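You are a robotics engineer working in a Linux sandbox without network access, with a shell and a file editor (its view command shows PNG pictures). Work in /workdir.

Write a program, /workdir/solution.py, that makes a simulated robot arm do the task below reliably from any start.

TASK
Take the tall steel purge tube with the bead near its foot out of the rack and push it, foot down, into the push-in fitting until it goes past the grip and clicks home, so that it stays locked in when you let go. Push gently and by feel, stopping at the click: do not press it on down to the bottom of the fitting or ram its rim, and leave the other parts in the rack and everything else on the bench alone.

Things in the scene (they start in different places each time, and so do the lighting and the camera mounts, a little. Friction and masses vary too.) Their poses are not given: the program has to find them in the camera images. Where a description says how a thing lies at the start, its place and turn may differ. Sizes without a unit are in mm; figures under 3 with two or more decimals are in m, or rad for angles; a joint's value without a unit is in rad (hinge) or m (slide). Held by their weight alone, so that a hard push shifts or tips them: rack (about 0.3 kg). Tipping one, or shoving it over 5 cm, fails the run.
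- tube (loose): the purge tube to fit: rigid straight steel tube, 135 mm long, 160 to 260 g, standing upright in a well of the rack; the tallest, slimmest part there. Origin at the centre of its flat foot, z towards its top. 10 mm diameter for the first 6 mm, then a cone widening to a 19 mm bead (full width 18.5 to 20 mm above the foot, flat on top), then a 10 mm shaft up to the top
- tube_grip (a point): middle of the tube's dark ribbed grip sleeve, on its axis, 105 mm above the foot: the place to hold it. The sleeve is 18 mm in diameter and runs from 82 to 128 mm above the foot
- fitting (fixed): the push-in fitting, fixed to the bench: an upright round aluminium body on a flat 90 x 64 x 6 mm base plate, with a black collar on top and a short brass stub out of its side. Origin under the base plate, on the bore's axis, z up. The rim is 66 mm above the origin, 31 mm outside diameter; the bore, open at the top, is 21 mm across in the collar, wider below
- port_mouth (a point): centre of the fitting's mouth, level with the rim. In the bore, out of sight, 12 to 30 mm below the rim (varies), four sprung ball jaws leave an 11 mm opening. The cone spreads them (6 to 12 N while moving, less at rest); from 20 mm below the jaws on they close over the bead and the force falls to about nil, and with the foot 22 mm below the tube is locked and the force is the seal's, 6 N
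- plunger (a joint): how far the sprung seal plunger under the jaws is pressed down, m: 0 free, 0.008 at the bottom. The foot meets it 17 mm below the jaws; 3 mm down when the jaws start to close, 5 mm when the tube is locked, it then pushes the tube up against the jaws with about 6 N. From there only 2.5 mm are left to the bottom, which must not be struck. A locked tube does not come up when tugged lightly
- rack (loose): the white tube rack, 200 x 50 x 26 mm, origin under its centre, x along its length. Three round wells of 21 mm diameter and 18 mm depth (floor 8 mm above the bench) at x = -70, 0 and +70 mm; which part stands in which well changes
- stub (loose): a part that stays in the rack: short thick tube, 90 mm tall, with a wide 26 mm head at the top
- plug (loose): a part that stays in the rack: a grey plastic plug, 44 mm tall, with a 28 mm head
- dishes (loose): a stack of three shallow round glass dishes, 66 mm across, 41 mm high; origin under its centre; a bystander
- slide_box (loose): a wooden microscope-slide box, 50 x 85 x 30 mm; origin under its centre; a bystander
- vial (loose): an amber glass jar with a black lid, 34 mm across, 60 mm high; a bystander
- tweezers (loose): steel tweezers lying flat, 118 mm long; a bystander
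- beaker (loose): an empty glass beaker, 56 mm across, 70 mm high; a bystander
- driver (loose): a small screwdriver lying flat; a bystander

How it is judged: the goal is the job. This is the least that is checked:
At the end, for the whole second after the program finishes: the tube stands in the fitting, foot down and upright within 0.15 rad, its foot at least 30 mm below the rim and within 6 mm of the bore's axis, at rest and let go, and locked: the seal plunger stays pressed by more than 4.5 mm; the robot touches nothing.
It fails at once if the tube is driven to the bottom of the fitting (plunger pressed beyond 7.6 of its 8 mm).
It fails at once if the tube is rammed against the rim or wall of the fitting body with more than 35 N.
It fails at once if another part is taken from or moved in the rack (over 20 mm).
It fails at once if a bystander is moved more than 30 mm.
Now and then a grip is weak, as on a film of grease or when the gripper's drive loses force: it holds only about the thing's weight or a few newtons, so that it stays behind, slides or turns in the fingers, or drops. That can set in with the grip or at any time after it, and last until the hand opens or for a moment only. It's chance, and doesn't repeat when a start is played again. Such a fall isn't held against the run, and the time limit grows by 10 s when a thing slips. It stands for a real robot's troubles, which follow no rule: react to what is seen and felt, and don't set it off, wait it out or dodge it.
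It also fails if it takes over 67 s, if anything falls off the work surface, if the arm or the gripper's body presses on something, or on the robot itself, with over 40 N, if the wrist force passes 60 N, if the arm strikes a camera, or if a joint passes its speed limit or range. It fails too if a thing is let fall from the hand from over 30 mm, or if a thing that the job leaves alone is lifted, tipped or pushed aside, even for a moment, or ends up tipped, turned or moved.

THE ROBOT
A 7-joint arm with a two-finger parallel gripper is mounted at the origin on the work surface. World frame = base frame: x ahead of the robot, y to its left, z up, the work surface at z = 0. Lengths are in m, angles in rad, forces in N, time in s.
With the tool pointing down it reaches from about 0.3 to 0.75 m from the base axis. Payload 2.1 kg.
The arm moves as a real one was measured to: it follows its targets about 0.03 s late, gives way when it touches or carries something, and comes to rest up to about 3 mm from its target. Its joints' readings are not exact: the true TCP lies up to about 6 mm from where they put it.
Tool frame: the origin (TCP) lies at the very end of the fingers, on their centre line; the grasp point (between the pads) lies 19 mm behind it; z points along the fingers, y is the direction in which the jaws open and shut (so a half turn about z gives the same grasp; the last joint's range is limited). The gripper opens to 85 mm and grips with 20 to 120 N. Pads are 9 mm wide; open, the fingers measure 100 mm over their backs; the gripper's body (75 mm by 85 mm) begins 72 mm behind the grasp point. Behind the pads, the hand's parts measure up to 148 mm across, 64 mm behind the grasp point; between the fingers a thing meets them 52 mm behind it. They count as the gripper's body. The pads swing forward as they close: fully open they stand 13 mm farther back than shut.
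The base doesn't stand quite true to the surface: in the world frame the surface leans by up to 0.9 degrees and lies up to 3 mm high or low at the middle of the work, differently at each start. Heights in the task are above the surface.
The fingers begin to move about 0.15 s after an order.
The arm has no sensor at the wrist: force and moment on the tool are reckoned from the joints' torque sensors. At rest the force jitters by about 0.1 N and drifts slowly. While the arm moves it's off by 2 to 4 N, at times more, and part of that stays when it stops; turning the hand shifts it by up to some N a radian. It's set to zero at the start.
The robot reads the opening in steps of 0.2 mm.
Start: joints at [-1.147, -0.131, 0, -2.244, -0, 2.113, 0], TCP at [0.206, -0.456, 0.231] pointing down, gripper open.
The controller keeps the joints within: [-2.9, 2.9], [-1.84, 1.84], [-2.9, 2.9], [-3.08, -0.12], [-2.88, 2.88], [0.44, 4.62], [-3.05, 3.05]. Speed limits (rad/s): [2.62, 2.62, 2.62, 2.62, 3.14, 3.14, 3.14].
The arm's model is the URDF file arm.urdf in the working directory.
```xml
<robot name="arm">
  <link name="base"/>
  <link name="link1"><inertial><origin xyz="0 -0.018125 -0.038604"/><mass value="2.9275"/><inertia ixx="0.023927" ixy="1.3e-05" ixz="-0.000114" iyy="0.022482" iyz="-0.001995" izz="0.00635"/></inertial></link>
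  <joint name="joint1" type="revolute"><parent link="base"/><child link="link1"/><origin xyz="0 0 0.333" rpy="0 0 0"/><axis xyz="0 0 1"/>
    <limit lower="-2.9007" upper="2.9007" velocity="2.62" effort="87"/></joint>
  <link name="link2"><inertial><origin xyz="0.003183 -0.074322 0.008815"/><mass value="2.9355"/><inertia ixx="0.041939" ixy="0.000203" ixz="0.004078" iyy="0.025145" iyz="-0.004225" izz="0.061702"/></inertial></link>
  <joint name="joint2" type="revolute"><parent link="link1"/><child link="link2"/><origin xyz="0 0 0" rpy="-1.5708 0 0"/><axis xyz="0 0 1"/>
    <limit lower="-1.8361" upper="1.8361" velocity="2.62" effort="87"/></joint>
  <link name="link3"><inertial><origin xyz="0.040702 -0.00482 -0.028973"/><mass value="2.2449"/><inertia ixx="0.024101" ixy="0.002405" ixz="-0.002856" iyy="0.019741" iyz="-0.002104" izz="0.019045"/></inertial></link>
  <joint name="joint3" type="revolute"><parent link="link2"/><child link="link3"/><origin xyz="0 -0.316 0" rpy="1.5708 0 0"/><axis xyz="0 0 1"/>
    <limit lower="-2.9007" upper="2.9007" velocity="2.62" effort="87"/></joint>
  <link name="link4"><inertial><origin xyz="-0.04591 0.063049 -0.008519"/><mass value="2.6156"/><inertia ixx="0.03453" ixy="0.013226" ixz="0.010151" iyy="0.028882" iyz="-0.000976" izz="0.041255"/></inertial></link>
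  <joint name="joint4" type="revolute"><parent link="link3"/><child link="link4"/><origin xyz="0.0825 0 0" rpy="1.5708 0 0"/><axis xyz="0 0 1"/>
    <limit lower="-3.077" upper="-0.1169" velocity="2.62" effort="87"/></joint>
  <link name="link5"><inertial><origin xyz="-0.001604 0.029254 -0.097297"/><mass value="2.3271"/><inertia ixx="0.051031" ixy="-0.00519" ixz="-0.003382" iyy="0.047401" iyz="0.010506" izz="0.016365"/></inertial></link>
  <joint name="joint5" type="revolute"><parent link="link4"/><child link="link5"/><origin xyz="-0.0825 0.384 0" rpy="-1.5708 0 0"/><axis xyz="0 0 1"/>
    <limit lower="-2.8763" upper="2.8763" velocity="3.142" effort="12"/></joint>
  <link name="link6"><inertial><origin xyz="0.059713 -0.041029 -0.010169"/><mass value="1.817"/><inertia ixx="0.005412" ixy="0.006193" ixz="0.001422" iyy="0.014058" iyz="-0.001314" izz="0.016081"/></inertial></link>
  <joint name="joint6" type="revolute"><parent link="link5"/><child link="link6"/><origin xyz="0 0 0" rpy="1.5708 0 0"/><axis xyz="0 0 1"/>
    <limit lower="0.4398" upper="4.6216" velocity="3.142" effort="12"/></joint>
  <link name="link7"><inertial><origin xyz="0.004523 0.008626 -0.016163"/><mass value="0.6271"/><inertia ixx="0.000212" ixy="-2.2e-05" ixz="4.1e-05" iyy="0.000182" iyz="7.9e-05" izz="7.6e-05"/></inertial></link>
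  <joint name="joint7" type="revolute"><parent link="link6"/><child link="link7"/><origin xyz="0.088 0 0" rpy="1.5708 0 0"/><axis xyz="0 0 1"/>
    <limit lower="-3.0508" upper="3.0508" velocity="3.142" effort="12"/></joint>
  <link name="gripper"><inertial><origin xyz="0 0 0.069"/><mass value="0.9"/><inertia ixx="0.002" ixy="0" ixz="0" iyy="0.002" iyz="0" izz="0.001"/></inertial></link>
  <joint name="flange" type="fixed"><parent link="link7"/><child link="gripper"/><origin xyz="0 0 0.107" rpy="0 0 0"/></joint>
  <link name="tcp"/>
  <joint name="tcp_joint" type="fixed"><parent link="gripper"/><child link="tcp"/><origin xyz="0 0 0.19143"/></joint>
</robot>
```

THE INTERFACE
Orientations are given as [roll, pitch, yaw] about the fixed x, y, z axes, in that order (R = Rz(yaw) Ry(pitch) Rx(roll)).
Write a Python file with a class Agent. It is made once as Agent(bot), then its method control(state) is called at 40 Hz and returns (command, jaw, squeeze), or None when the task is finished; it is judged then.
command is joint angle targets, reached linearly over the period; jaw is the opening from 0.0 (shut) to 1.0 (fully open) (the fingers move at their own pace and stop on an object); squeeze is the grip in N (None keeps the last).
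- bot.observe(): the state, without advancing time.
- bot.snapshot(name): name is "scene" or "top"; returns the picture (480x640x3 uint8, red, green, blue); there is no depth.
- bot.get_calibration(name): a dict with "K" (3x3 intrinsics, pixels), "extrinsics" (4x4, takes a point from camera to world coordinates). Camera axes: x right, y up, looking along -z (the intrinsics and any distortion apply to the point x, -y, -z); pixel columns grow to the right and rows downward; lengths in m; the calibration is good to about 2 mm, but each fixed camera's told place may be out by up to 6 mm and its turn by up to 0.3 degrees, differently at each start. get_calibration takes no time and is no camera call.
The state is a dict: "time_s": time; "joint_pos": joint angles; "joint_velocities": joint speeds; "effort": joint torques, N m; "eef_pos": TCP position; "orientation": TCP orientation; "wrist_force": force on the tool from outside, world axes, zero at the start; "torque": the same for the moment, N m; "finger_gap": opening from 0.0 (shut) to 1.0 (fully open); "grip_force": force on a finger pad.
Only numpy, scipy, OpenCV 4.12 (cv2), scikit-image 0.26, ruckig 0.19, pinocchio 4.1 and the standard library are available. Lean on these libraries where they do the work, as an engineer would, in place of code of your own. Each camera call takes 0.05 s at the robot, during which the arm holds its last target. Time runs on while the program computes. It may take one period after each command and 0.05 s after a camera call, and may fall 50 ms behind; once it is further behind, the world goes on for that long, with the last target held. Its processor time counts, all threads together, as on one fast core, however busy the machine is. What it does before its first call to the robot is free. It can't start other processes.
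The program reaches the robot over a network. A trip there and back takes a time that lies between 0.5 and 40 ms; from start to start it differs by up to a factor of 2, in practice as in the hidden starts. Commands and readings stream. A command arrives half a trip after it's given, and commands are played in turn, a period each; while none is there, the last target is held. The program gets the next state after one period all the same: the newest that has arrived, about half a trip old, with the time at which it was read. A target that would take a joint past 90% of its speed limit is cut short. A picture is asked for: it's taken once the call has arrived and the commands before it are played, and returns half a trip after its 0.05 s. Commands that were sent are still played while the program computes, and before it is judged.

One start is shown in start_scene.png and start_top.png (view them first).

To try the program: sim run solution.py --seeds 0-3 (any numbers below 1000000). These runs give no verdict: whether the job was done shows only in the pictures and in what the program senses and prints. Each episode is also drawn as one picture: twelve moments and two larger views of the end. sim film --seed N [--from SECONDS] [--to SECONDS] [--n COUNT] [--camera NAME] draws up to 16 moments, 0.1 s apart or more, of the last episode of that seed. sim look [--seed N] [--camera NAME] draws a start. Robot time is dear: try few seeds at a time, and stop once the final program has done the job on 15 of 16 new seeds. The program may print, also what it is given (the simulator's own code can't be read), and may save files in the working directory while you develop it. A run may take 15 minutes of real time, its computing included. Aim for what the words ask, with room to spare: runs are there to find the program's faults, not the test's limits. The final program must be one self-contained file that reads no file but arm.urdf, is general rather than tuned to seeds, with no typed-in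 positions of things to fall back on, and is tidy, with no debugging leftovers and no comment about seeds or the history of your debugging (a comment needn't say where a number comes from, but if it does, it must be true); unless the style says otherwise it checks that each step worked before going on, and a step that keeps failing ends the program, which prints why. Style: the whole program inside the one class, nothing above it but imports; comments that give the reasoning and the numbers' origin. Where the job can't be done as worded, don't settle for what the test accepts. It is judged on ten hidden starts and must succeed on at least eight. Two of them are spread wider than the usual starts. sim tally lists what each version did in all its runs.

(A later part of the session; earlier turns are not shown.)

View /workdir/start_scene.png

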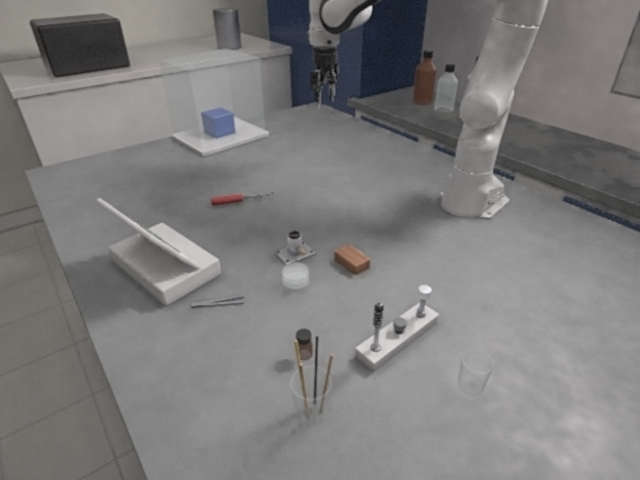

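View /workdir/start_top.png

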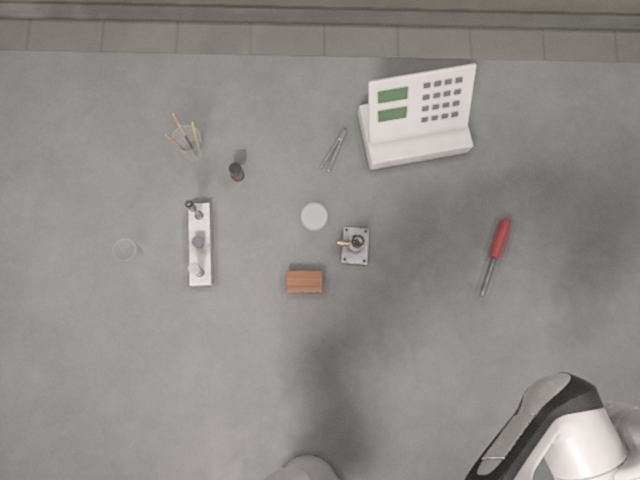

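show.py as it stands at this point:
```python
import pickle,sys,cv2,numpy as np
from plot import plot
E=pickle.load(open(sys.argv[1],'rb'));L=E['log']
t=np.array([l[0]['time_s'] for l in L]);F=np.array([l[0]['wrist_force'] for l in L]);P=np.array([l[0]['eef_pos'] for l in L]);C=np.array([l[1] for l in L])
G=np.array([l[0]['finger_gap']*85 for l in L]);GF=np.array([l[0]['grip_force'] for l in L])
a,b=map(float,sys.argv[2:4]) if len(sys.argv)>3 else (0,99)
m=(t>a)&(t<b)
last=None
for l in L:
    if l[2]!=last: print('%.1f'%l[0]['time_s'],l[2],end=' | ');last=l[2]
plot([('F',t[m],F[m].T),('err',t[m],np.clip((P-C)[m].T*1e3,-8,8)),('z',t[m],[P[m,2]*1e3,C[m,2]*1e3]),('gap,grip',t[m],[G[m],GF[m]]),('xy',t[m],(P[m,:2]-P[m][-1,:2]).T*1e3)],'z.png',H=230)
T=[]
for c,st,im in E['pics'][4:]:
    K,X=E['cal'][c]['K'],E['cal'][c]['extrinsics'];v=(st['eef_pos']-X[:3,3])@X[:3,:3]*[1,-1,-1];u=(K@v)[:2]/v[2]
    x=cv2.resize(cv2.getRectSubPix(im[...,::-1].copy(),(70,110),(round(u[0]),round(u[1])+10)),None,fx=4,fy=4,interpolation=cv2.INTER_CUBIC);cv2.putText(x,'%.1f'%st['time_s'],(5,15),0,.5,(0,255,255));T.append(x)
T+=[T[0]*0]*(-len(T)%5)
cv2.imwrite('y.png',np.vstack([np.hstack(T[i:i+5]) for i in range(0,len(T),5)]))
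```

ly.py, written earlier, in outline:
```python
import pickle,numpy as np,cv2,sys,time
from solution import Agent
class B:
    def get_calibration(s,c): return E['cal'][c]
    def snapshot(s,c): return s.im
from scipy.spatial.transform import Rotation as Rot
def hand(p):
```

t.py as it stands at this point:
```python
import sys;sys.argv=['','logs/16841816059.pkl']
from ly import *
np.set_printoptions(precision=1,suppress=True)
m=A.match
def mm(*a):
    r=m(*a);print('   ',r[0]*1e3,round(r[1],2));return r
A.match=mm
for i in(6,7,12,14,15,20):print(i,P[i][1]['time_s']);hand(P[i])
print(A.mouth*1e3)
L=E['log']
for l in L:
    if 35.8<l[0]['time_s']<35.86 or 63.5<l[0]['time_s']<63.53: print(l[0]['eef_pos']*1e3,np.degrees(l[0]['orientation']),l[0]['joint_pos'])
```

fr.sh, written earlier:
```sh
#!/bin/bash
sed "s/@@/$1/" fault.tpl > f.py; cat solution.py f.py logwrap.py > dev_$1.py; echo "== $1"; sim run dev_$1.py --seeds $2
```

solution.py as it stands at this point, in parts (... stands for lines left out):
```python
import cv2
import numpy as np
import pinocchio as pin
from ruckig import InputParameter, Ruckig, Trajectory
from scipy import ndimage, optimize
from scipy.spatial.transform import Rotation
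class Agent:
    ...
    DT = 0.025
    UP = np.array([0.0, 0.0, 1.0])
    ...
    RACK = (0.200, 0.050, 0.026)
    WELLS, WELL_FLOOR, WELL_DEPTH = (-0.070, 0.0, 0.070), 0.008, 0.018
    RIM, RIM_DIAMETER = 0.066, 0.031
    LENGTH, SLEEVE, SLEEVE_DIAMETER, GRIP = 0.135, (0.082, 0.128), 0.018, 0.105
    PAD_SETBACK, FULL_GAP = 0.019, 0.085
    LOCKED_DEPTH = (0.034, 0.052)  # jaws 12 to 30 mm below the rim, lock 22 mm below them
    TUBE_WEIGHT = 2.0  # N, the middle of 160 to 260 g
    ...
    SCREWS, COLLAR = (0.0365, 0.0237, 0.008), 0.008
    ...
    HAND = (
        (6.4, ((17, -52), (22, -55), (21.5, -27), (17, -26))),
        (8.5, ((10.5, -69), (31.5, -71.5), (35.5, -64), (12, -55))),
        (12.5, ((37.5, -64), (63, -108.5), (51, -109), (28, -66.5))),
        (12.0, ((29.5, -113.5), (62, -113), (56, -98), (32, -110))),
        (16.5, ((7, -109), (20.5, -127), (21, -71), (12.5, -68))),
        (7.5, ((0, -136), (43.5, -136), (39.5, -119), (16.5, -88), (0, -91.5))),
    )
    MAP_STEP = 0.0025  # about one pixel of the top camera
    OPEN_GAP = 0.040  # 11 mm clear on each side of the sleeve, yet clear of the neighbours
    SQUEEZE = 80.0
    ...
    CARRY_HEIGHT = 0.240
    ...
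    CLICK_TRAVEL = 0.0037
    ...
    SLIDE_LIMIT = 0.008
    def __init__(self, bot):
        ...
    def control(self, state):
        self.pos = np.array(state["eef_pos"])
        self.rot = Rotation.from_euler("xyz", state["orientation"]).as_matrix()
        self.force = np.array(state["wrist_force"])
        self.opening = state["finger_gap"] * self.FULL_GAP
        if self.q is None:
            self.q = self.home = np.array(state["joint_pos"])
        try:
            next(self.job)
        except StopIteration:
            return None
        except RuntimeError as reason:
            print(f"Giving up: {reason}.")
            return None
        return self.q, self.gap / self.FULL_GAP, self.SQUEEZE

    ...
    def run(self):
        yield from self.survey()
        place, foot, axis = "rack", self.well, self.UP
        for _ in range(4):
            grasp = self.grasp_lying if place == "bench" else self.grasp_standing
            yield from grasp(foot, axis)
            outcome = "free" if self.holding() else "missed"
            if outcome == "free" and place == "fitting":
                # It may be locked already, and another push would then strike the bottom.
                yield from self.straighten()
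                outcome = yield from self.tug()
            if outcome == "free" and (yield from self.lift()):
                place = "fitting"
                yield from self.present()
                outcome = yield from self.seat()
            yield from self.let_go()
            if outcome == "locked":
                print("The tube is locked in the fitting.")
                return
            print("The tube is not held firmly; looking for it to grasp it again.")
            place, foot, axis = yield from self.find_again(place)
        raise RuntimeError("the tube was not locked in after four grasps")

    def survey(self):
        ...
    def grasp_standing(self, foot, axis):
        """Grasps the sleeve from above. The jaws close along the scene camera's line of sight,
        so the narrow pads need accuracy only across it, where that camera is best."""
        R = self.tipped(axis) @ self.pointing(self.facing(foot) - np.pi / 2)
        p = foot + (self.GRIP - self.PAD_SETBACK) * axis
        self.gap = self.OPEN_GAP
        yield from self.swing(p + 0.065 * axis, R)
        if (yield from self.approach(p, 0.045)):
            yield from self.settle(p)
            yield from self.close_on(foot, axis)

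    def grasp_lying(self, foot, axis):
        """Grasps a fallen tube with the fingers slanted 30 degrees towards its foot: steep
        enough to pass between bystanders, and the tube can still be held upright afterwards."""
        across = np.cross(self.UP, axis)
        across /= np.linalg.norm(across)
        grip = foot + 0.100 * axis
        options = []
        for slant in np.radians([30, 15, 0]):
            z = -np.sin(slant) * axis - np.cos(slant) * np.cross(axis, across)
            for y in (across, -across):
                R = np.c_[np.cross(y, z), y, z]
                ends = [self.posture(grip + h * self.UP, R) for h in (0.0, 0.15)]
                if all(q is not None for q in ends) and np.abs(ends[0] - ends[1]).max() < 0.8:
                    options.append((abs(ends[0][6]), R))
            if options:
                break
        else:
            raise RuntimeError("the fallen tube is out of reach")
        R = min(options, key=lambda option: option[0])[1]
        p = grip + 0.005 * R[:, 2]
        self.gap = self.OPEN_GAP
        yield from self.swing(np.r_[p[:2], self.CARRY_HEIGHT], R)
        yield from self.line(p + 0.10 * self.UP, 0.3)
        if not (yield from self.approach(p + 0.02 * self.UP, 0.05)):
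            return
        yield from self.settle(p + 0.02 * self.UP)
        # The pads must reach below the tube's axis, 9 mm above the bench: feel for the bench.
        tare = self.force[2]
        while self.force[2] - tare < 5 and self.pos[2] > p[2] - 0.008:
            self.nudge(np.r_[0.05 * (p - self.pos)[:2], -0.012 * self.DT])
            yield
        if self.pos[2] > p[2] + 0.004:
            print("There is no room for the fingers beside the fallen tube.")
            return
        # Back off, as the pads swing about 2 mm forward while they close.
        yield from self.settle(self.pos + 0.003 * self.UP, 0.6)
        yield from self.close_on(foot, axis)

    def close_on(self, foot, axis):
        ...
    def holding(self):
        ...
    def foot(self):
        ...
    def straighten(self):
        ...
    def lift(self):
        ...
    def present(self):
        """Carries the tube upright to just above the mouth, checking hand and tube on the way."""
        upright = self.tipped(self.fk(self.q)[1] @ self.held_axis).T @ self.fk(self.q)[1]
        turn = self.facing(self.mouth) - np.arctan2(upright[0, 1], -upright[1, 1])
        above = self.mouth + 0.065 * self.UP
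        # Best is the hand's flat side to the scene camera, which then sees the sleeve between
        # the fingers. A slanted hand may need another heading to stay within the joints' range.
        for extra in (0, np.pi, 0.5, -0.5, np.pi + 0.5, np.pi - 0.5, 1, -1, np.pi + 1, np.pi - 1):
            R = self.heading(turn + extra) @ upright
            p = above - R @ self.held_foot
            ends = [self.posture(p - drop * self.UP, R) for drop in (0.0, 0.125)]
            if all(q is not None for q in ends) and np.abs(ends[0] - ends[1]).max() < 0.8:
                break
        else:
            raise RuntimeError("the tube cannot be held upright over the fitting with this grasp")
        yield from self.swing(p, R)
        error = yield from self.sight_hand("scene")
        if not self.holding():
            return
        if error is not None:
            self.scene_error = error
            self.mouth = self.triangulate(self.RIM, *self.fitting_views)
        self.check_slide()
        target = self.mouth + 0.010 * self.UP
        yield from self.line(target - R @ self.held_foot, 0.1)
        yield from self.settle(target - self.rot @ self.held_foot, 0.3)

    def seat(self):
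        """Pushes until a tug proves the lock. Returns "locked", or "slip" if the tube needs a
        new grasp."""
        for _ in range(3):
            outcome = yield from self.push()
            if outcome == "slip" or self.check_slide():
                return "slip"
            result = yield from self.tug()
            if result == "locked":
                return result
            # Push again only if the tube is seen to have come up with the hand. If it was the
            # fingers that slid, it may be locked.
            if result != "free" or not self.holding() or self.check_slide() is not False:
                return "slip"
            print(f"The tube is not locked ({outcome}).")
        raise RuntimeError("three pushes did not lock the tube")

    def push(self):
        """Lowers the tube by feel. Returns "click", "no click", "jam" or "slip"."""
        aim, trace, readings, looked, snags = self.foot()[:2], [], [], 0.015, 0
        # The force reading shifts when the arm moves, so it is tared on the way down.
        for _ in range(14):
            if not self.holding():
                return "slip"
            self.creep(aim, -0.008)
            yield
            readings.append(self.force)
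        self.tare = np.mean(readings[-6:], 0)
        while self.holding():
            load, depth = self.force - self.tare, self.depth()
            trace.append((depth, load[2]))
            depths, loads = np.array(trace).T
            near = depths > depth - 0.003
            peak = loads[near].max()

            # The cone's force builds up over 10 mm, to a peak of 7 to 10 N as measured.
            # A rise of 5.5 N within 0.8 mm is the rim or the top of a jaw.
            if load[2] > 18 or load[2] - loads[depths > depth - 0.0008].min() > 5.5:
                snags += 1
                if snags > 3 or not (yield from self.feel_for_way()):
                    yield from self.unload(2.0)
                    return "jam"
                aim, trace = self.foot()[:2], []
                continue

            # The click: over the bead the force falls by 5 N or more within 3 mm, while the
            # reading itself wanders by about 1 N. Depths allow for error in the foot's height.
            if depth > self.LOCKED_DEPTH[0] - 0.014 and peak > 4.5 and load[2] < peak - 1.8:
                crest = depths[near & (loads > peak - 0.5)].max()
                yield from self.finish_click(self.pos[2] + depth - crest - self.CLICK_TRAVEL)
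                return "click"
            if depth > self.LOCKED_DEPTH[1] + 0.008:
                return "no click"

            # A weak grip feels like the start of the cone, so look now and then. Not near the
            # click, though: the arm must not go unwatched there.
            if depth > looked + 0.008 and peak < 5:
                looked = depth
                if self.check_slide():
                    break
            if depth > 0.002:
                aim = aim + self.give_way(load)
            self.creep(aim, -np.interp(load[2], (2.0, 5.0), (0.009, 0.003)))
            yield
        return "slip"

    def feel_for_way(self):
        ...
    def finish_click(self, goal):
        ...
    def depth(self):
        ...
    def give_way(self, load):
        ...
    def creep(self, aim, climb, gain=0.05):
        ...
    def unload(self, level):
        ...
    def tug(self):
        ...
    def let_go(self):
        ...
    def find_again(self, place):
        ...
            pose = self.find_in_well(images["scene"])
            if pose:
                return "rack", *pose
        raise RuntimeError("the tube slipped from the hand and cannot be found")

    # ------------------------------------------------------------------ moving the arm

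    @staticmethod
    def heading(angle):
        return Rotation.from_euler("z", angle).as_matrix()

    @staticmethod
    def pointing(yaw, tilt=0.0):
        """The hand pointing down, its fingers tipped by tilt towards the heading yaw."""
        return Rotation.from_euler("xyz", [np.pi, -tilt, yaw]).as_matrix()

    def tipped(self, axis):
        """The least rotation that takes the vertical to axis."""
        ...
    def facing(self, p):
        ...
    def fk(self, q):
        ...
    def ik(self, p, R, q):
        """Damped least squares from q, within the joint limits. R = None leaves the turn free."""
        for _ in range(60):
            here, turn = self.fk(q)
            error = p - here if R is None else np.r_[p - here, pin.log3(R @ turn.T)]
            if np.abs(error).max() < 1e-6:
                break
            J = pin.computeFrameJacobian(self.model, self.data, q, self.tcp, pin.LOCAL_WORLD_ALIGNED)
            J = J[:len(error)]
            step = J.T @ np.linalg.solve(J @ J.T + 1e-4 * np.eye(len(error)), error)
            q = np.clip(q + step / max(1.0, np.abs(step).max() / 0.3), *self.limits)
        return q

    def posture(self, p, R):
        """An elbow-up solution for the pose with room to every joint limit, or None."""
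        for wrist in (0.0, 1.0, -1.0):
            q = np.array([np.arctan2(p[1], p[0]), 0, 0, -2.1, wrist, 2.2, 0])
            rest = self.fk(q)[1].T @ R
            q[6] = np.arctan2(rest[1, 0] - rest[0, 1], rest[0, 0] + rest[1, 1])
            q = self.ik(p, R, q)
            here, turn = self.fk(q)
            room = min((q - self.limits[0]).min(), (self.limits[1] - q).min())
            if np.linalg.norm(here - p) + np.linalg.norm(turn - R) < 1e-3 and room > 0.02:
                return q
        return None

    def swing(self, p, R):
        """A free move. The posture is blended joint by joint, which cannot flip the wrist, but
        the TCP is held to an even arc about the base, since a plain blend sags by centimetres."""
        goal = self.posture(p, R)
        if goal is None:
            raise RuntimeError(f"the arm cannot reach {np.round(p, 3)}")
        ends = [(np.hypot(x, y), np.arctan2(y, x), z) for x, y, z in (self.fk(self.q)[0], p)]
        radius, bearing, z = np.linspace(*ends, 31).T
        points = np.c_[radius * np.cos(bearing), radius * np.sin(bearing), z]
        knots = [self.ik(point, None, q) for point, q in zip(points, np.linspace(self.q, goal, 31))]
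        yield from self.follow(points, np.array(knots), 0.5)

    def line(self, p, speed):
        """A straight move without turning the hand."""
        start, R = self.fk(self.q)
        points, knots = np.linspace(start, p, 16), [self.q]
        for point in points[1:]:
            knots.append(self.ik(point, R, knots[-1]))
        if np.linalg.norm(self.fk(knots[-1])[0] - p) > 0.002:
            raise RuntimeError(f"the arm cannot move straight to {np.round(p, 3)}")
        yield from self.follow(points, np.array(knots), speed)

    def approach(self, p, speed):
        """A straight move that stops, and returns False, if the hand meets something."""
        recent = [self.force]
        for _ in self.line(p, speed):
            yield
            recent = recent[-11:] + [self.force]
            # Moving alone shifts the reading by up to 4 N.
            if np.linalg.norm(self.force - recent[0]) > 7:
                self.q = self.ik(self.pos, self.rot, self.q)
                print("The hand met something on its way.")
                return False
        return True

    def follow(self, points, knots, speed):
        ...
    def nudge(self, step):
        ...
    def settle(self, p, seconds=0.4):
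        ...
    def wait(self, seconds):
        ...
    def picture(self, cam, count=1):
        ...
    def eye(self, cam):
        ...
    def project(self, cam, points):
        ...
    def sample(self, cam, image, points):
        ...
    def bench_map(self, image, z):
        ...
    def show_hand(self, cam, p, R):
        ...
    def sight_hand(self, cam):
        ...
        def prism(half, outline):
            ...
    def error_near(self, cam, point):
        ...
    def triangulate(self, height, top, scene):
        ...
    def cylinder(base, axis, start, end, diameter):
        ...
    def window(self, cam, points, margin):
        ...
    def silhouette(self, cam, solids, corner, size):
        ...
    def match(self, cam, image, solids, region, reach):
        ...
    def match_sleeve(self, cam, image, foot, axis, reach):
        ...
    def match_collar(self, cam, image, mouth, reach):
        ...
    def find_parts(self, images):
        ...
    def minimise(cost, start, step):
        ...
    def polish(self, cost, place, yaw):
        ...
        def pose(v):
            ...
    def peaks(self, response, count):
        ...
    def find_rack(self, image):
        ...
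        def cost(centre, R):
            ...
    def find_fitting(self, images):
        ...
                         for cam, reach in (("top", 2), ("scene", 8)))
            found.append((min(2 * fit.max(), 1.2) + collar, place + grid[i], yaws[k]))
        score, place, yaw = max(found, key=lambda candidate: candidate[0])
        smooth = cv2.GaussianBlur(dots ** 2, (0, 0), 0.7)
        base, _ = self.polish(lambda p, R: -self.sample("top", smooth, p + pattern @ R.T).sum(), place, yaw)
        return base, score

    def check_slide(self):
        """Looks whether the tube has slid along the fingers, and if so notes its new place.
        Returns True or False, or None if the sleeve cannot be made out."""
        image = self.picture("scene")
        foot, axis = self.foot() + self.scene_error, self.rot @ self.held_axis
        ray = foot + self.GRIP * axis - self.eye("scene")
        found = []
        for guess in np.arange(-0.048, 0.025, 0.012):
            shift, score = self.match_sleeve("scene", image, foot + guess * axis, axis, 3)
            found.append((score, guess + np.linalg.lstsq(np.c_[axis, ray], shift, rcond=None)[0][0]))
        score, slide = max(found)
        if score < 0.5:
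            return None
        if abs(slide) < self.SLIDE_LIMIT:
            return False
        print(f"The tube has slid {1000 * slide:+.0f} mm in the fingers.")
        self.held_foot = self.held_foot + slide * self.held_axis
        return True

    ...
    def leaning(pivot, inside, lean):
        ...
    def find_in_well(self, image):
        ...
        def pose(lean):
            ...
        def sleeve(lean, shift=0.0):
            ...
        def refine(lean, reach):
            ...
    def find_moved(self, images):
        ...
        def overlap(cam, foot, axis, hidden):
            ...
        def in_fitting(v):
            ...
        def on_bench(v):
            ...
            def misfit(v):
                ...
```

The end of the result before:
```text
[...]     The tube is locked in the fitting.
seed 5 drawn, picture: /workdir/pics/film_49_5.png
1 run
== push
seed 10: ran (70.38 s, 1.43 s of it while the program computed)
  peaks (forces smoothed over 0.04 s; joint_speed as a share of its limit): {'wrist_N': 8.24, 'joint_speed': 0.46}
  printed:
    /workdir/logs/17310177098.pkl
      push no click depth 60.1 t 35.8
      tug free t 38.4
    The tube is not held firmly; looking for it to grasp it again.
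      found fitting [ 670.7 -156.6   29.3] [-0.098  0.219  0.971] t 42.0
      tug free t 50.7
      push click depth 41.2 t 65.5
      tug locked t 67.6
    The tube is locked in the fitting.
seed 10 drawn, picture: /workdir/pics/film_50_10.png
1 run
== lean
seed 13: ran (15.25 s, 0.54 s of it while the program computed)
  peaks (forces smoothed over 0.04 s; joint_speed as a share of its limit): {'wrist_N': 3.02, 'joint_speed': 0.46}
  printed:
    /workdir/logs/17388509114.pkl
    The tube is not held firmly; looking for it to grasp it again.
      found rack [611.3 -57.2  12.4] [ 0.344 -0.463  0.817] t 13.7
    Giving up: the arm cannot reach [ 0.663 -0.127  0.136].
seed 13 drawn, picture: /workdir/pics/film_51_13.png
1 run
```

```bash
cd /workdir; python show.py logs/17310177098.pkl 15 70; cat > t.py <<'E'
import sys;sys.argv=['','logs/17310177098.pkl']
from ly import *
for c,st,im in P[8:]:
    if c!='scene' or st['eef_pos'][1]<-.4: continue
    I=np.float32(im.max(2));foot=st['eef_pos']-.086*A.UP+A.scene_error;ray=foot+.1*A.UP-A.eye(c);o=[]
    for g in np.arange(-.048,.037,.012):
        sh,sc=A.match_sleeve(c,I,foot+g*A.UP,A.UP,3);o.append('%4.0f/%.2f'%(1e3*(g+np.linalg.lstsq(np.c_[A.UP,ray],sh)[0][0]),sc))
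    print('%.1f'%st['time_s'],*o)
E
python t.py
```

View /workdir/y.png

View /workdir/z.png

```text
0.0 run/survey/show_hand/swing/follow | 2.5 run/survey/show_hand/sight_hand/wait | 2.8 run/survey/show_hand/swing/follow | 4.0 run/survey/show_hand/sight_hand/wait | 4.3 run/survey/show_hand/swing/follow | 5.9 run/survey/show_hand/sight_hand/wait | 6.2 run/grasp_standing/swing/follow | 7.8 run/grasp_standing/approach | 9.8 run/grasp_standing/settle/wait | 9.9 run/grasp_standing/settle | 10.3 run/grasp_standing/close_on | 10.8 run/grasp_standing/close_on/wait | 11.2 run/lift/approach | 12.2 run/lift/line/follow | 13.2 run/lift/wait | 13.2 run/present/present/swing/follow | 15.4 run/present/present/sight_hand/wait | 15.7 run/present/present/line/follow | 16.9 run/present/present/settle/wait | 17.0 run/present/present/settle | 17.3 run/seat/push/push | 35.8 run/seat/tug/tug | 38.2 run/seat/tug/tug/wait | 38.4 run/let_go/wait | 39.0 run/let_go/line/follow | 40.0 run/find_again/find_again/swing/follow | 41.8 run/find_again/find_again/wait | 42.0 run/grasp_standing/swing/follow | 44.3 run/grasp_standing/approach | 46.2 run/grasp_standing/settle/wait | 46.3 run/grasp_standing/settle | 46.7 run/grasp_standing/close_on | 47.3 run/grasp_standing/close_on/wait | 47.7 run/straighten | 48.6 run/straighten/wait | 48.8 run/tug/tug | 50.5 run/tug/tug/wait | 50.7 run/lift/approach | 51.7 run/lift/line/follow | 52.5 run/lift/wait | 52.6 run/present/present/swing/follow | 54.2 run/present/present/sight_hand/wait | 54.5 run/present/present/line/follow | 55.8 run/present/present/settle/wait | 55.9 run/present/present/settle | 56.2 run/seat/push/push | 64.3 run/seat/push/push/finish_click/wait | 64.5 run/seat/push/push/finish_click | 65.3 run/seat/push/push/finish_click/wait | 65.5 run/seat/tug/tug | 67.0 run/seat/tug/tug/wait | 67.2 run/seat/tug/tug/unload | 67.6 run/let_go/wait | 68.0 run/let_go/line/follow | 69.0 run | 15.9  -29/0.04  -18/0.11   -6/0.47   -3/0.60   -3/0.59   -3/0.56    6/0.25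   28/0.15
35.9  -54/0.32  -50/0.32  -45/0.30    9/0.14   17/0.40   17/0.41   17/0.40   16/0.29
38.5  -61/0.41  -57/0.30   -4/0.05    8/0.18   16/0.47   17/0.45   16/0.46   17/0.41
54.5  -29/0.09  -18/0.30   -7/0.80   -7/0.81   -7/0.81   -6/0.72    6/0.23   27/0.18
54.6  -29/0.10  -18/0.31   -7/0.81   -6/0.82   -7/0.82   -6/0.73    6/0.24   26/0.19
60.1  -28/0.18  -23/0.19   -6/0.73   -5/0.74   -5/0.73   -5/0.70    4/0.22   28/0.08
61.6  -69/0.38  -16/0.36   -6/0.78   -5/0.80   -6/0.79   -6/0.75    4/0.37   27/0.03
65.6  -66/0.29  -56/0.28   -5/0.71   -5/0.74   -5/0.73   -5/0.71    4/0.30   28/0.17
```

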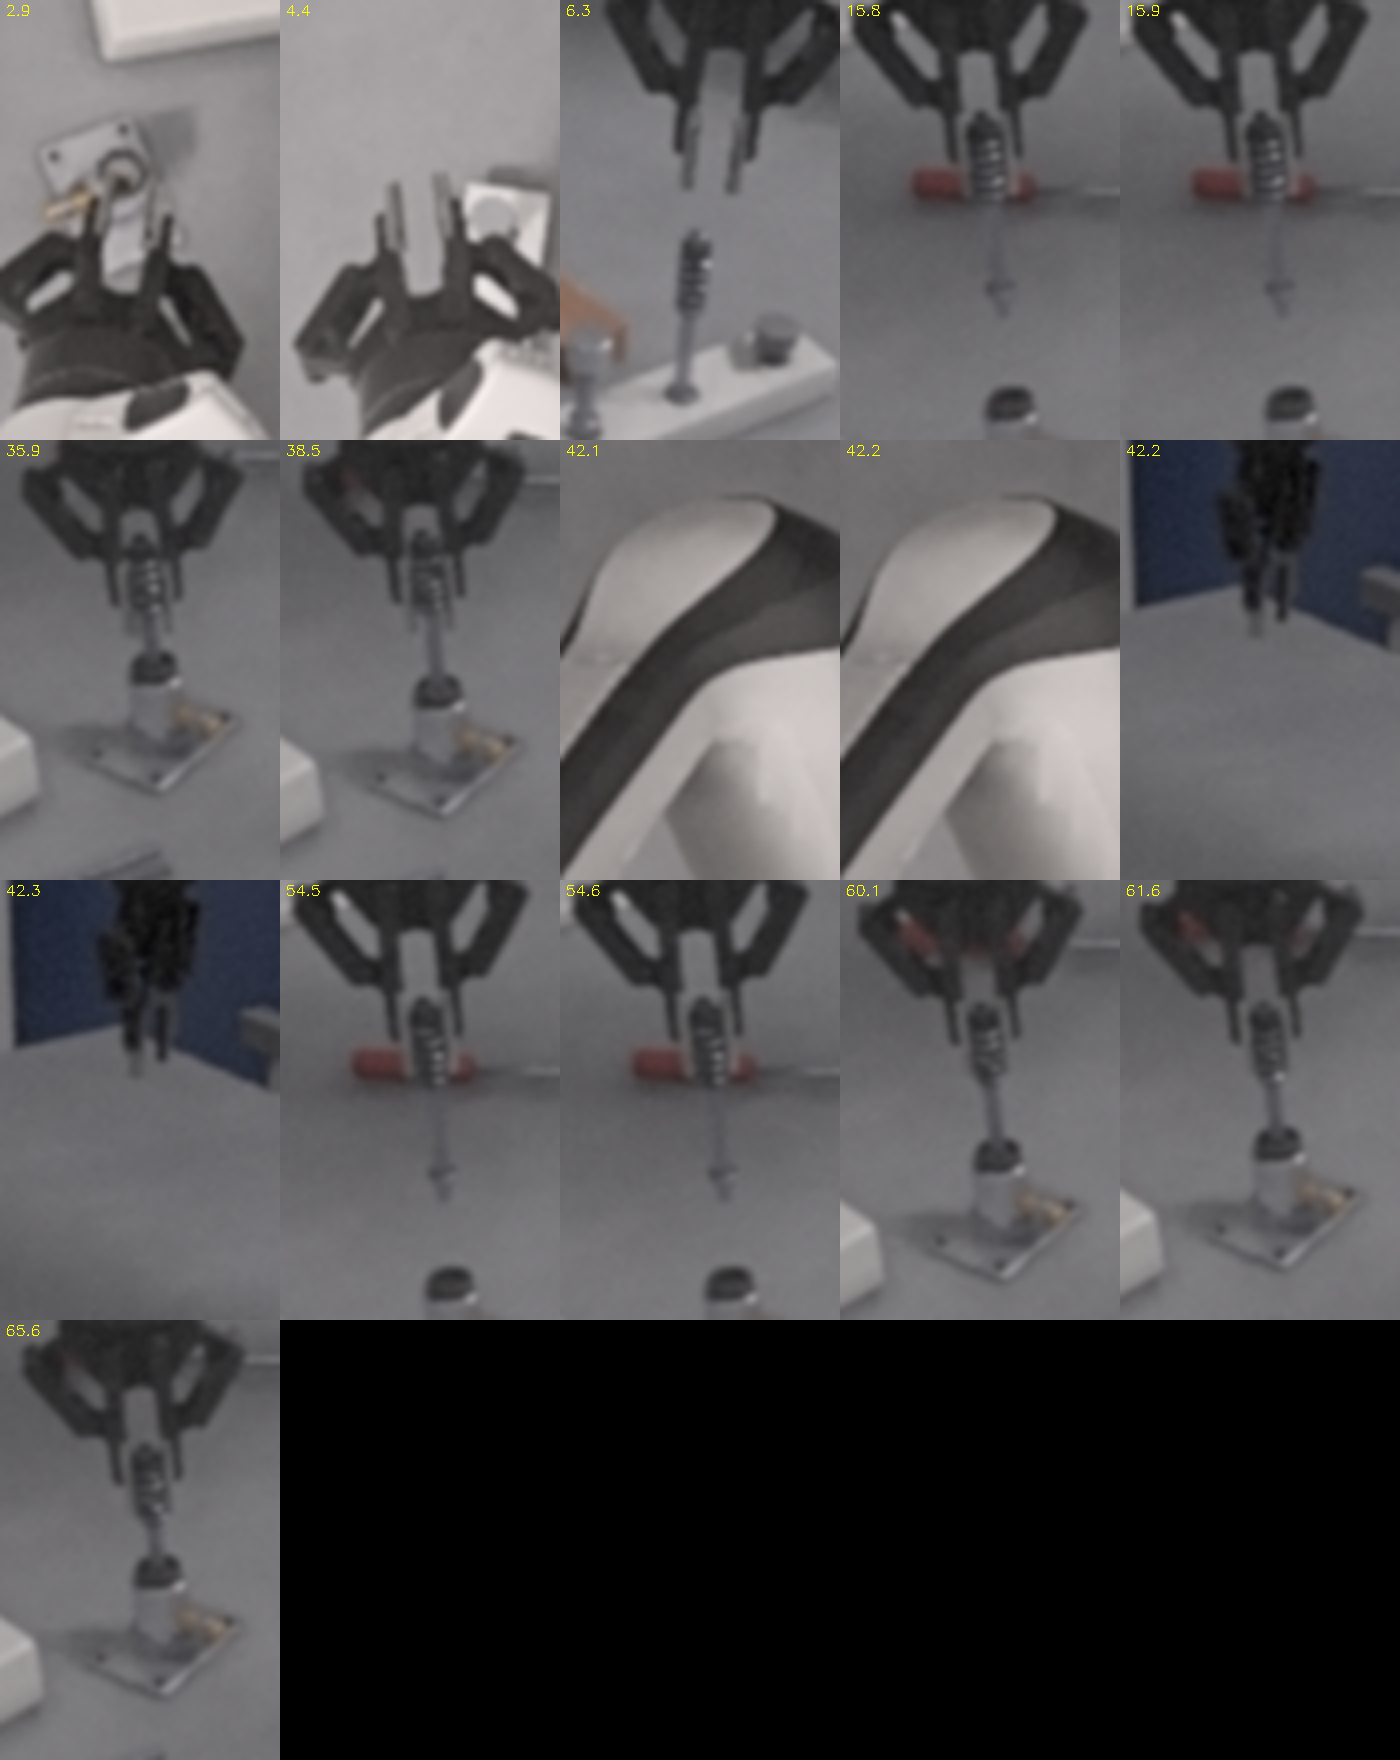

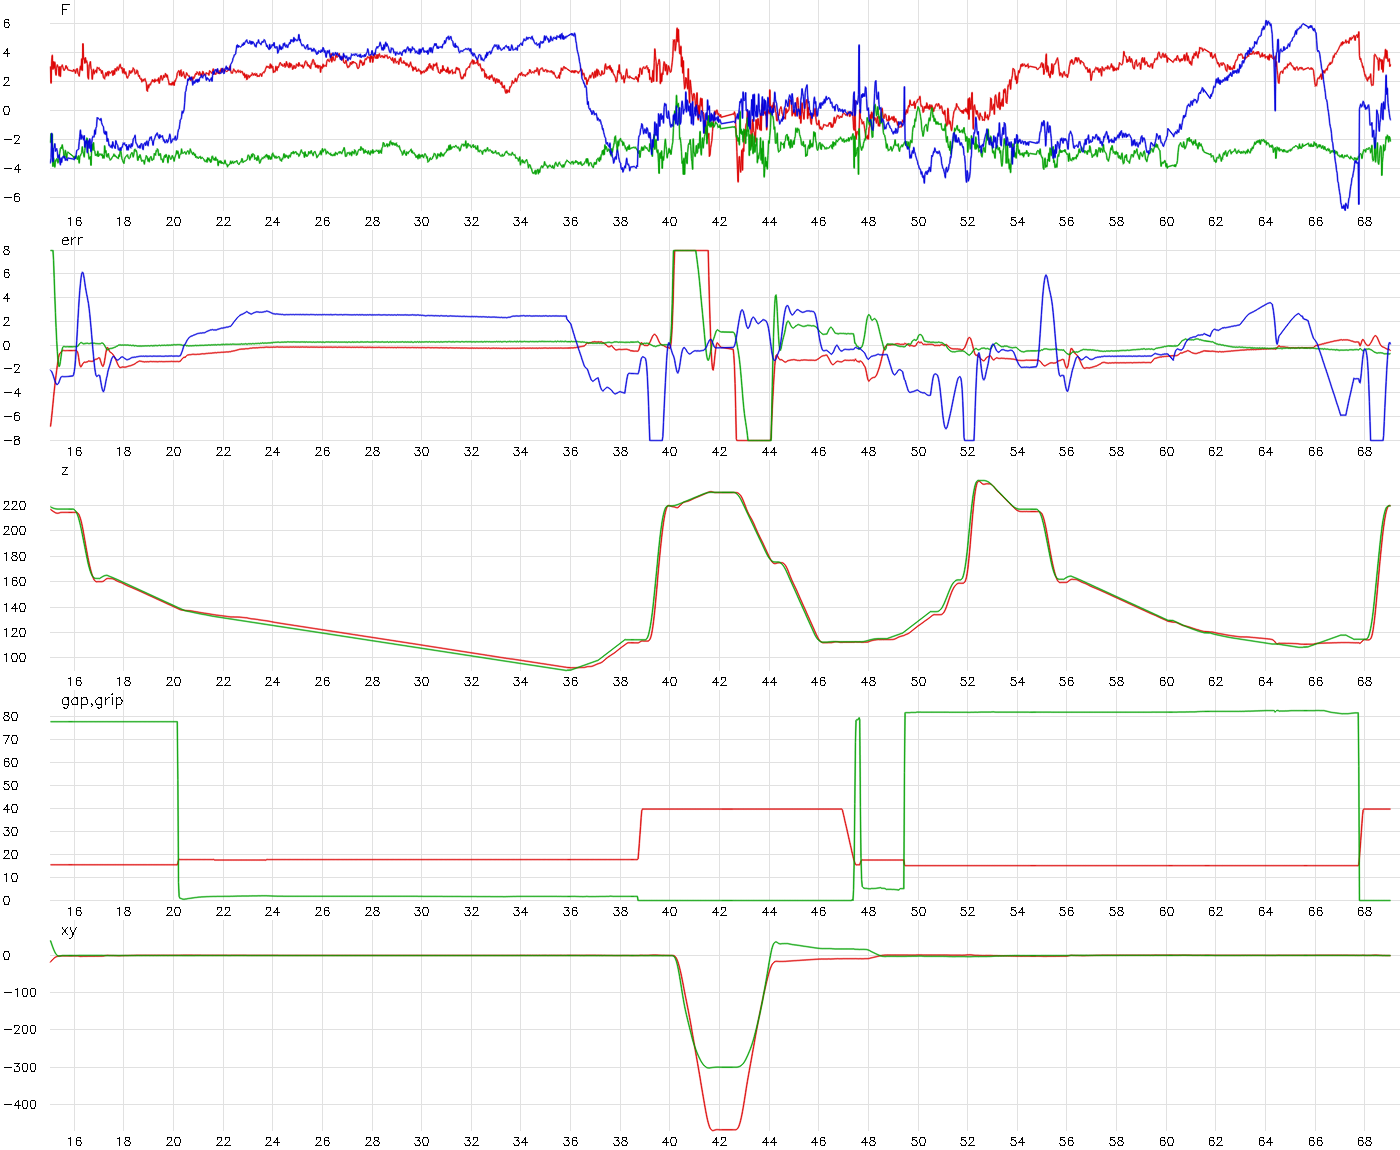

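```bash
cd /workdir; python - <<'E'
s=open('solution.py').read()
def rep(a,b):
    global s
    assert a in s,a
    s=s.replace(a,b)
def between(a,b,new):
    global s
    i=s.index(a);j=s.index(b,i);s=s[:i]+new+s[j:]
rep('''self.FULL_GAP
        if self.q is None''','''self.FULL_GAP
        self.grip_force = state["grip_force"]
        if self.q is None''')
rep('''outcome = "free" if self.holding() else "missed"''','''outcome = "free" if self.holding() and self.grip_force > self.SQUEEZE / 2 else "slip"''')
between('        R = self.tipped(axis) @ self.pointing','    def grasp_lying','''        grip = foot + self.GRIP * axis
        # If the hand cannot lean with the tube, it stays upright and takes the tube aslant.
        lean = np.arctan(axis[1] / (axis[0] or 1e-9))
        for R in (self.tipped(axis) @ self.pointing(self.facing(foot) - np.pi / 2), self.pointing(lean)):
            p = grip + self.PAD_SETBACK * R[:, 2]
            above = p - 0.065 * R[:, 2]
            if self.reachable(above, p, R):
                break
        else:
            raise RuntimeError("the tube is out of reach")
        self.gap = self.OPEN_GAP
        yield from self.swing(above, R)
        if (yield from self.approach(p, 0.045)):
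            yield from self.settle(p)
            yield from self.close_on(foot, axis)

''')
between('        options = []\n','        p = grip + 0.005','''        fingers = [-np.sin(slant) * axis - np.cos(slant) * self.UP for slant in np.radians([30, 15, 0])]
        # Of the two equal grasps, the one nearer the last joint's middle comes first.
        across *= 1.0 if np.cross(grip, across)[2] < 0 else -1.0
        for R in (np.c_[np.cross(y, z), y, z] for z in fingers for y in (across, -across)):
            if self.reachable(np.r_[grip[:2], self.CARRY_HEIGHT], grip, R):
                break
        else:
            raise RuntimeError("the fallen tube is out of reach")
''')
rep("        across /= np.linalg.norm(across)\n        grip = foot + 0.100","        grip = foot + 0.100")
rep('''            ends = [self.posture(p - drop * self.UP, R) for drop in (0.0, 0.125)]
            if all(q is not None for q in ends) and np.abs(ends[0] - ends[1]).max() < 0.8:
''','''            if self.reachable(p, p - 0.125 * self.UP, R):
''')
rep('''    def swing(''','''    def reachable(self, start, end, R):
        """Whether the hand can be put at start and then go straight to end."""
        q = self.posture(start, R)
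        return q is not None and self.route(q, np.linspace(start, end, 16), R) is not None

    def route(self, q, points, R):
        """Joint angles through the points, starting at q, or None if the arm cannot follow."""
        knots = [q]
        for point in points[1:]:
            knots.append(self.ik(point, R, knots[-1]))
            if not self.arrives(knots[-1], point, R) or np.abs(knots[-1] - knots[-2]).max() > 0.15:
                return None
        return np.array(knots)

    def arrives(self, q, p, R):
        here, turn = self.fk(q)
        return np.linalg.norm(here - p) + np.linalg.norm(turn - R) < 1e-3

    def swing(''')
rep('''            here, turn = self.fk(q)
            room = min((q - self.limits[0]).min(), (self.limits[1] - q).min())
            if np.linalg.norm(here - p) + np.linalg.norm(turn - R) < 1e-3 and room > 0.02:
''','''            room = min((q - self.limits[0]).min(), (self.limits[1] - q).min())
            if self.arrives(q, p, R) and room > 0.02:
''')
between('        points, knots = np.linspace(start, p, 16)','    def approach','''        points = np.linspace(start, p, 16)
        knots = self.route(self.q, points, R)
        if knots is None:
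            raise RuntimeError(f"the arm cannot move straight to {np.round(p, 3)}")
        yield from self.follow(points, knots, speed)

''')
between("    def check_slide","    @staticmethod\n    def leaning",'''    def see_slide(self):
        """How far the tube has slid up the fingers (m), or None if the sleeve is unclear."""
        image = self.picture("scene")
        foot, axis = self.foot() + self.scene_error, self.rot @ self.held_axis
        ray = foot + self.GRIP * axis - self.eye("scene")
        found = []
        for guess in np.arange(-0.036, 0.025, 0.012):
            shift, score = self.match_sleeve("scene", image, foot + guess * axis, axis, 3)
            slide = guess + np.linalg.lstsq(np.c_[axis, ray], shift, rcond=None)[0][0]
            found.append((score if -0.046 < slide < 0.030 else 0.0, slide))
        score, slide = max(found)
        return slide if score > 0.4 else None

    def has_slid(self, if_unclear=False):
        slide = self.see_slide()
        return if_unclear if slide is None else abs(slide) > self.SLIDE_LIMIT

''')
rep("        self.check_slide()\n        target","        self.held_foot = self.held_foot + (self.see_slide() or 0.0) * self.held_axis\n        target")
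rep('outcome == "slip" or self.check_slide()','outcome == "slip" or self.has_slid()')
rep('self.check_slide() is not False','self.has_slid(if_unclear=True)')
rep('if self.check_slide():','if self.has_slid():')
rep('"click", "no click", "jam" or "slip"','"click", "jam" or "slip"')
rep("            near = depths > depth - 0.003\n","            near = depths > depths[-2:].min() - 0.003\n")
between("            if depth > self.LOCKED_DEPTH[1] + 0.008:","            if depth > looked",'''
            # The fingers are sliding if the hand has gone too deep, or has pushed for longer
            # than the cone and bead are long (14 mm).
            if depth > self.LOCKED_DEPTH[1] + 0.008 or depth - depths[loads < 3].max(initial=depths[0]) > 0.017:
                break
            # A lighter slide feels like no load at all, so look now and then. Not near the
            # click, though: the arm must not go unwatched there.
''')
open('solution.py','w').write(s)
E
./fr.sh lean 13; ./fr.sh push 14; ./fr.sh tug 12; ./fr.sh drop18 15
```

```text
== lean
seed 13: ran (48.89 s, 1.02 s of it while the program computed)
  peaks (forces smoothed over 0.04 s; joint_speed as a share of its limit): {'wrist_N': 5.26, 'joint_speed': 0.47}
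  printed:
    /workdir/logs/17460872515.pkl
    The tube is not held firmly; looking for it to grasp it again.
      found rack [611.2 -57.2  12.3] [ 0.345 -0.46   0.818] t 13.6
    The tube is not held firmly; looking for it to grasp it again.
      found rack [610.5 -56.3  13.2] [ 0.383 -0.512  0.769] t 20.8
    The tube is not held firmly; looking for it to grasp it again.
      found rack [610.6 -56.2  13.2] [ 0.378 -0.516  0.769] t 27.0
      snag at depth 21.9 41.7
    The foot has met an edge; feeling for the way in.
      way True 42.8
      push slip depth 23.8 t 42.8
    The tube is not held firmly; looking for it to grasp it again.
      found fitting [507.9 224.   49.2] [0.296 0.379 0.877] t 47.1
    Giving up: the tube was not locked in after four grasps.
seed 13 drawn, picture: /workdir/pics/film_52_13.png
1 run
== push
seed 14: ran (61.22 s, 1.02 s of it while the program computed)
  peaks (forces smoothed over 0.04 s; joint_speed as a share of its limit): {'wrist_N': 7.07, 'joint_speed': 0.45}
  printed:
    /workdir/logs/17548826751.pkl
      push slip depth 47.8 t 28.0
    The tube is not held firmly; looking for it to grasp it again.
      found fitting [631.3 118.2  31.9] [-0.065 -0.282  0.957] t 32.0
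      tug free t 41.2
      push click depth 44.6 t 56.3
      tug locked t 58.4
    The tube is locked in the fitting.
seed 14 drawn, picture: /workdir/pics/film_53_14.png
1 run
== tug
seed 12: ran (43.67 s, 0.88 s of it while the program computed)
  peaks (forces smoothed over 0.04 s; joint_speed as a share of its limit): {'wrist_N': 5.69, 'joint_speed': 0.45}
  printed:
    /workdir/logs/17625185807.pkl
      push click depth 39.0 t 26.4
      tug free t 29.0
    The tube is not held firmly; looking for it to grasp it again.
      found fitting [426.5 322.1  30.1] [-0.007  0.001  1.   ] t 33.2
      tug locked t 40.9
    The tube is locked in the fitting.
seed 12 drawn, picture: /workdir/pics/film_54_12.png
1 run
== drop18
seed 15: ran (47.92 s, 1.25 s of it while the program computed)
  peaks (forces smoothed over 0.04 s; joint_speed as a share of its limit): {'wrist_N': 7.57, 'joint_speed': 0.45}
  printed:
    /workdir/logs/17672639045.pkl
      push slip depth -64.9 t 16.5
    The tube is not held firmly; looking for it to grasp it again.
      found bench [677.5  57.7   7.9] [-0.046 -0.999  0.   ] t 19.3
    The hand met something on its way.
    The tube is not held firmly; looking for it to grasp it again.
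      found bench [677.9  58.2   7.9] [-0.049 -0.999  0.   ] t 28.2
    The hand met something on its way.
    The tube is not held firmly; looking for it to grasp it again.
      found bench [677.3  58.2   7.9] [-0.044 -0.999  0.   ] t 37.2
    The hand met something on its way.
    The tube is not held firmly; looking for it to grasp it again.
      found bench [677.5  58.7   7.9] [-0.045 -0.999  0.   ] t 46.1
    Giving up: the tube was not locked in after four grasps.
seed 15 drawn, picture: /workdir/pics/film_55_15.png
1 run
```

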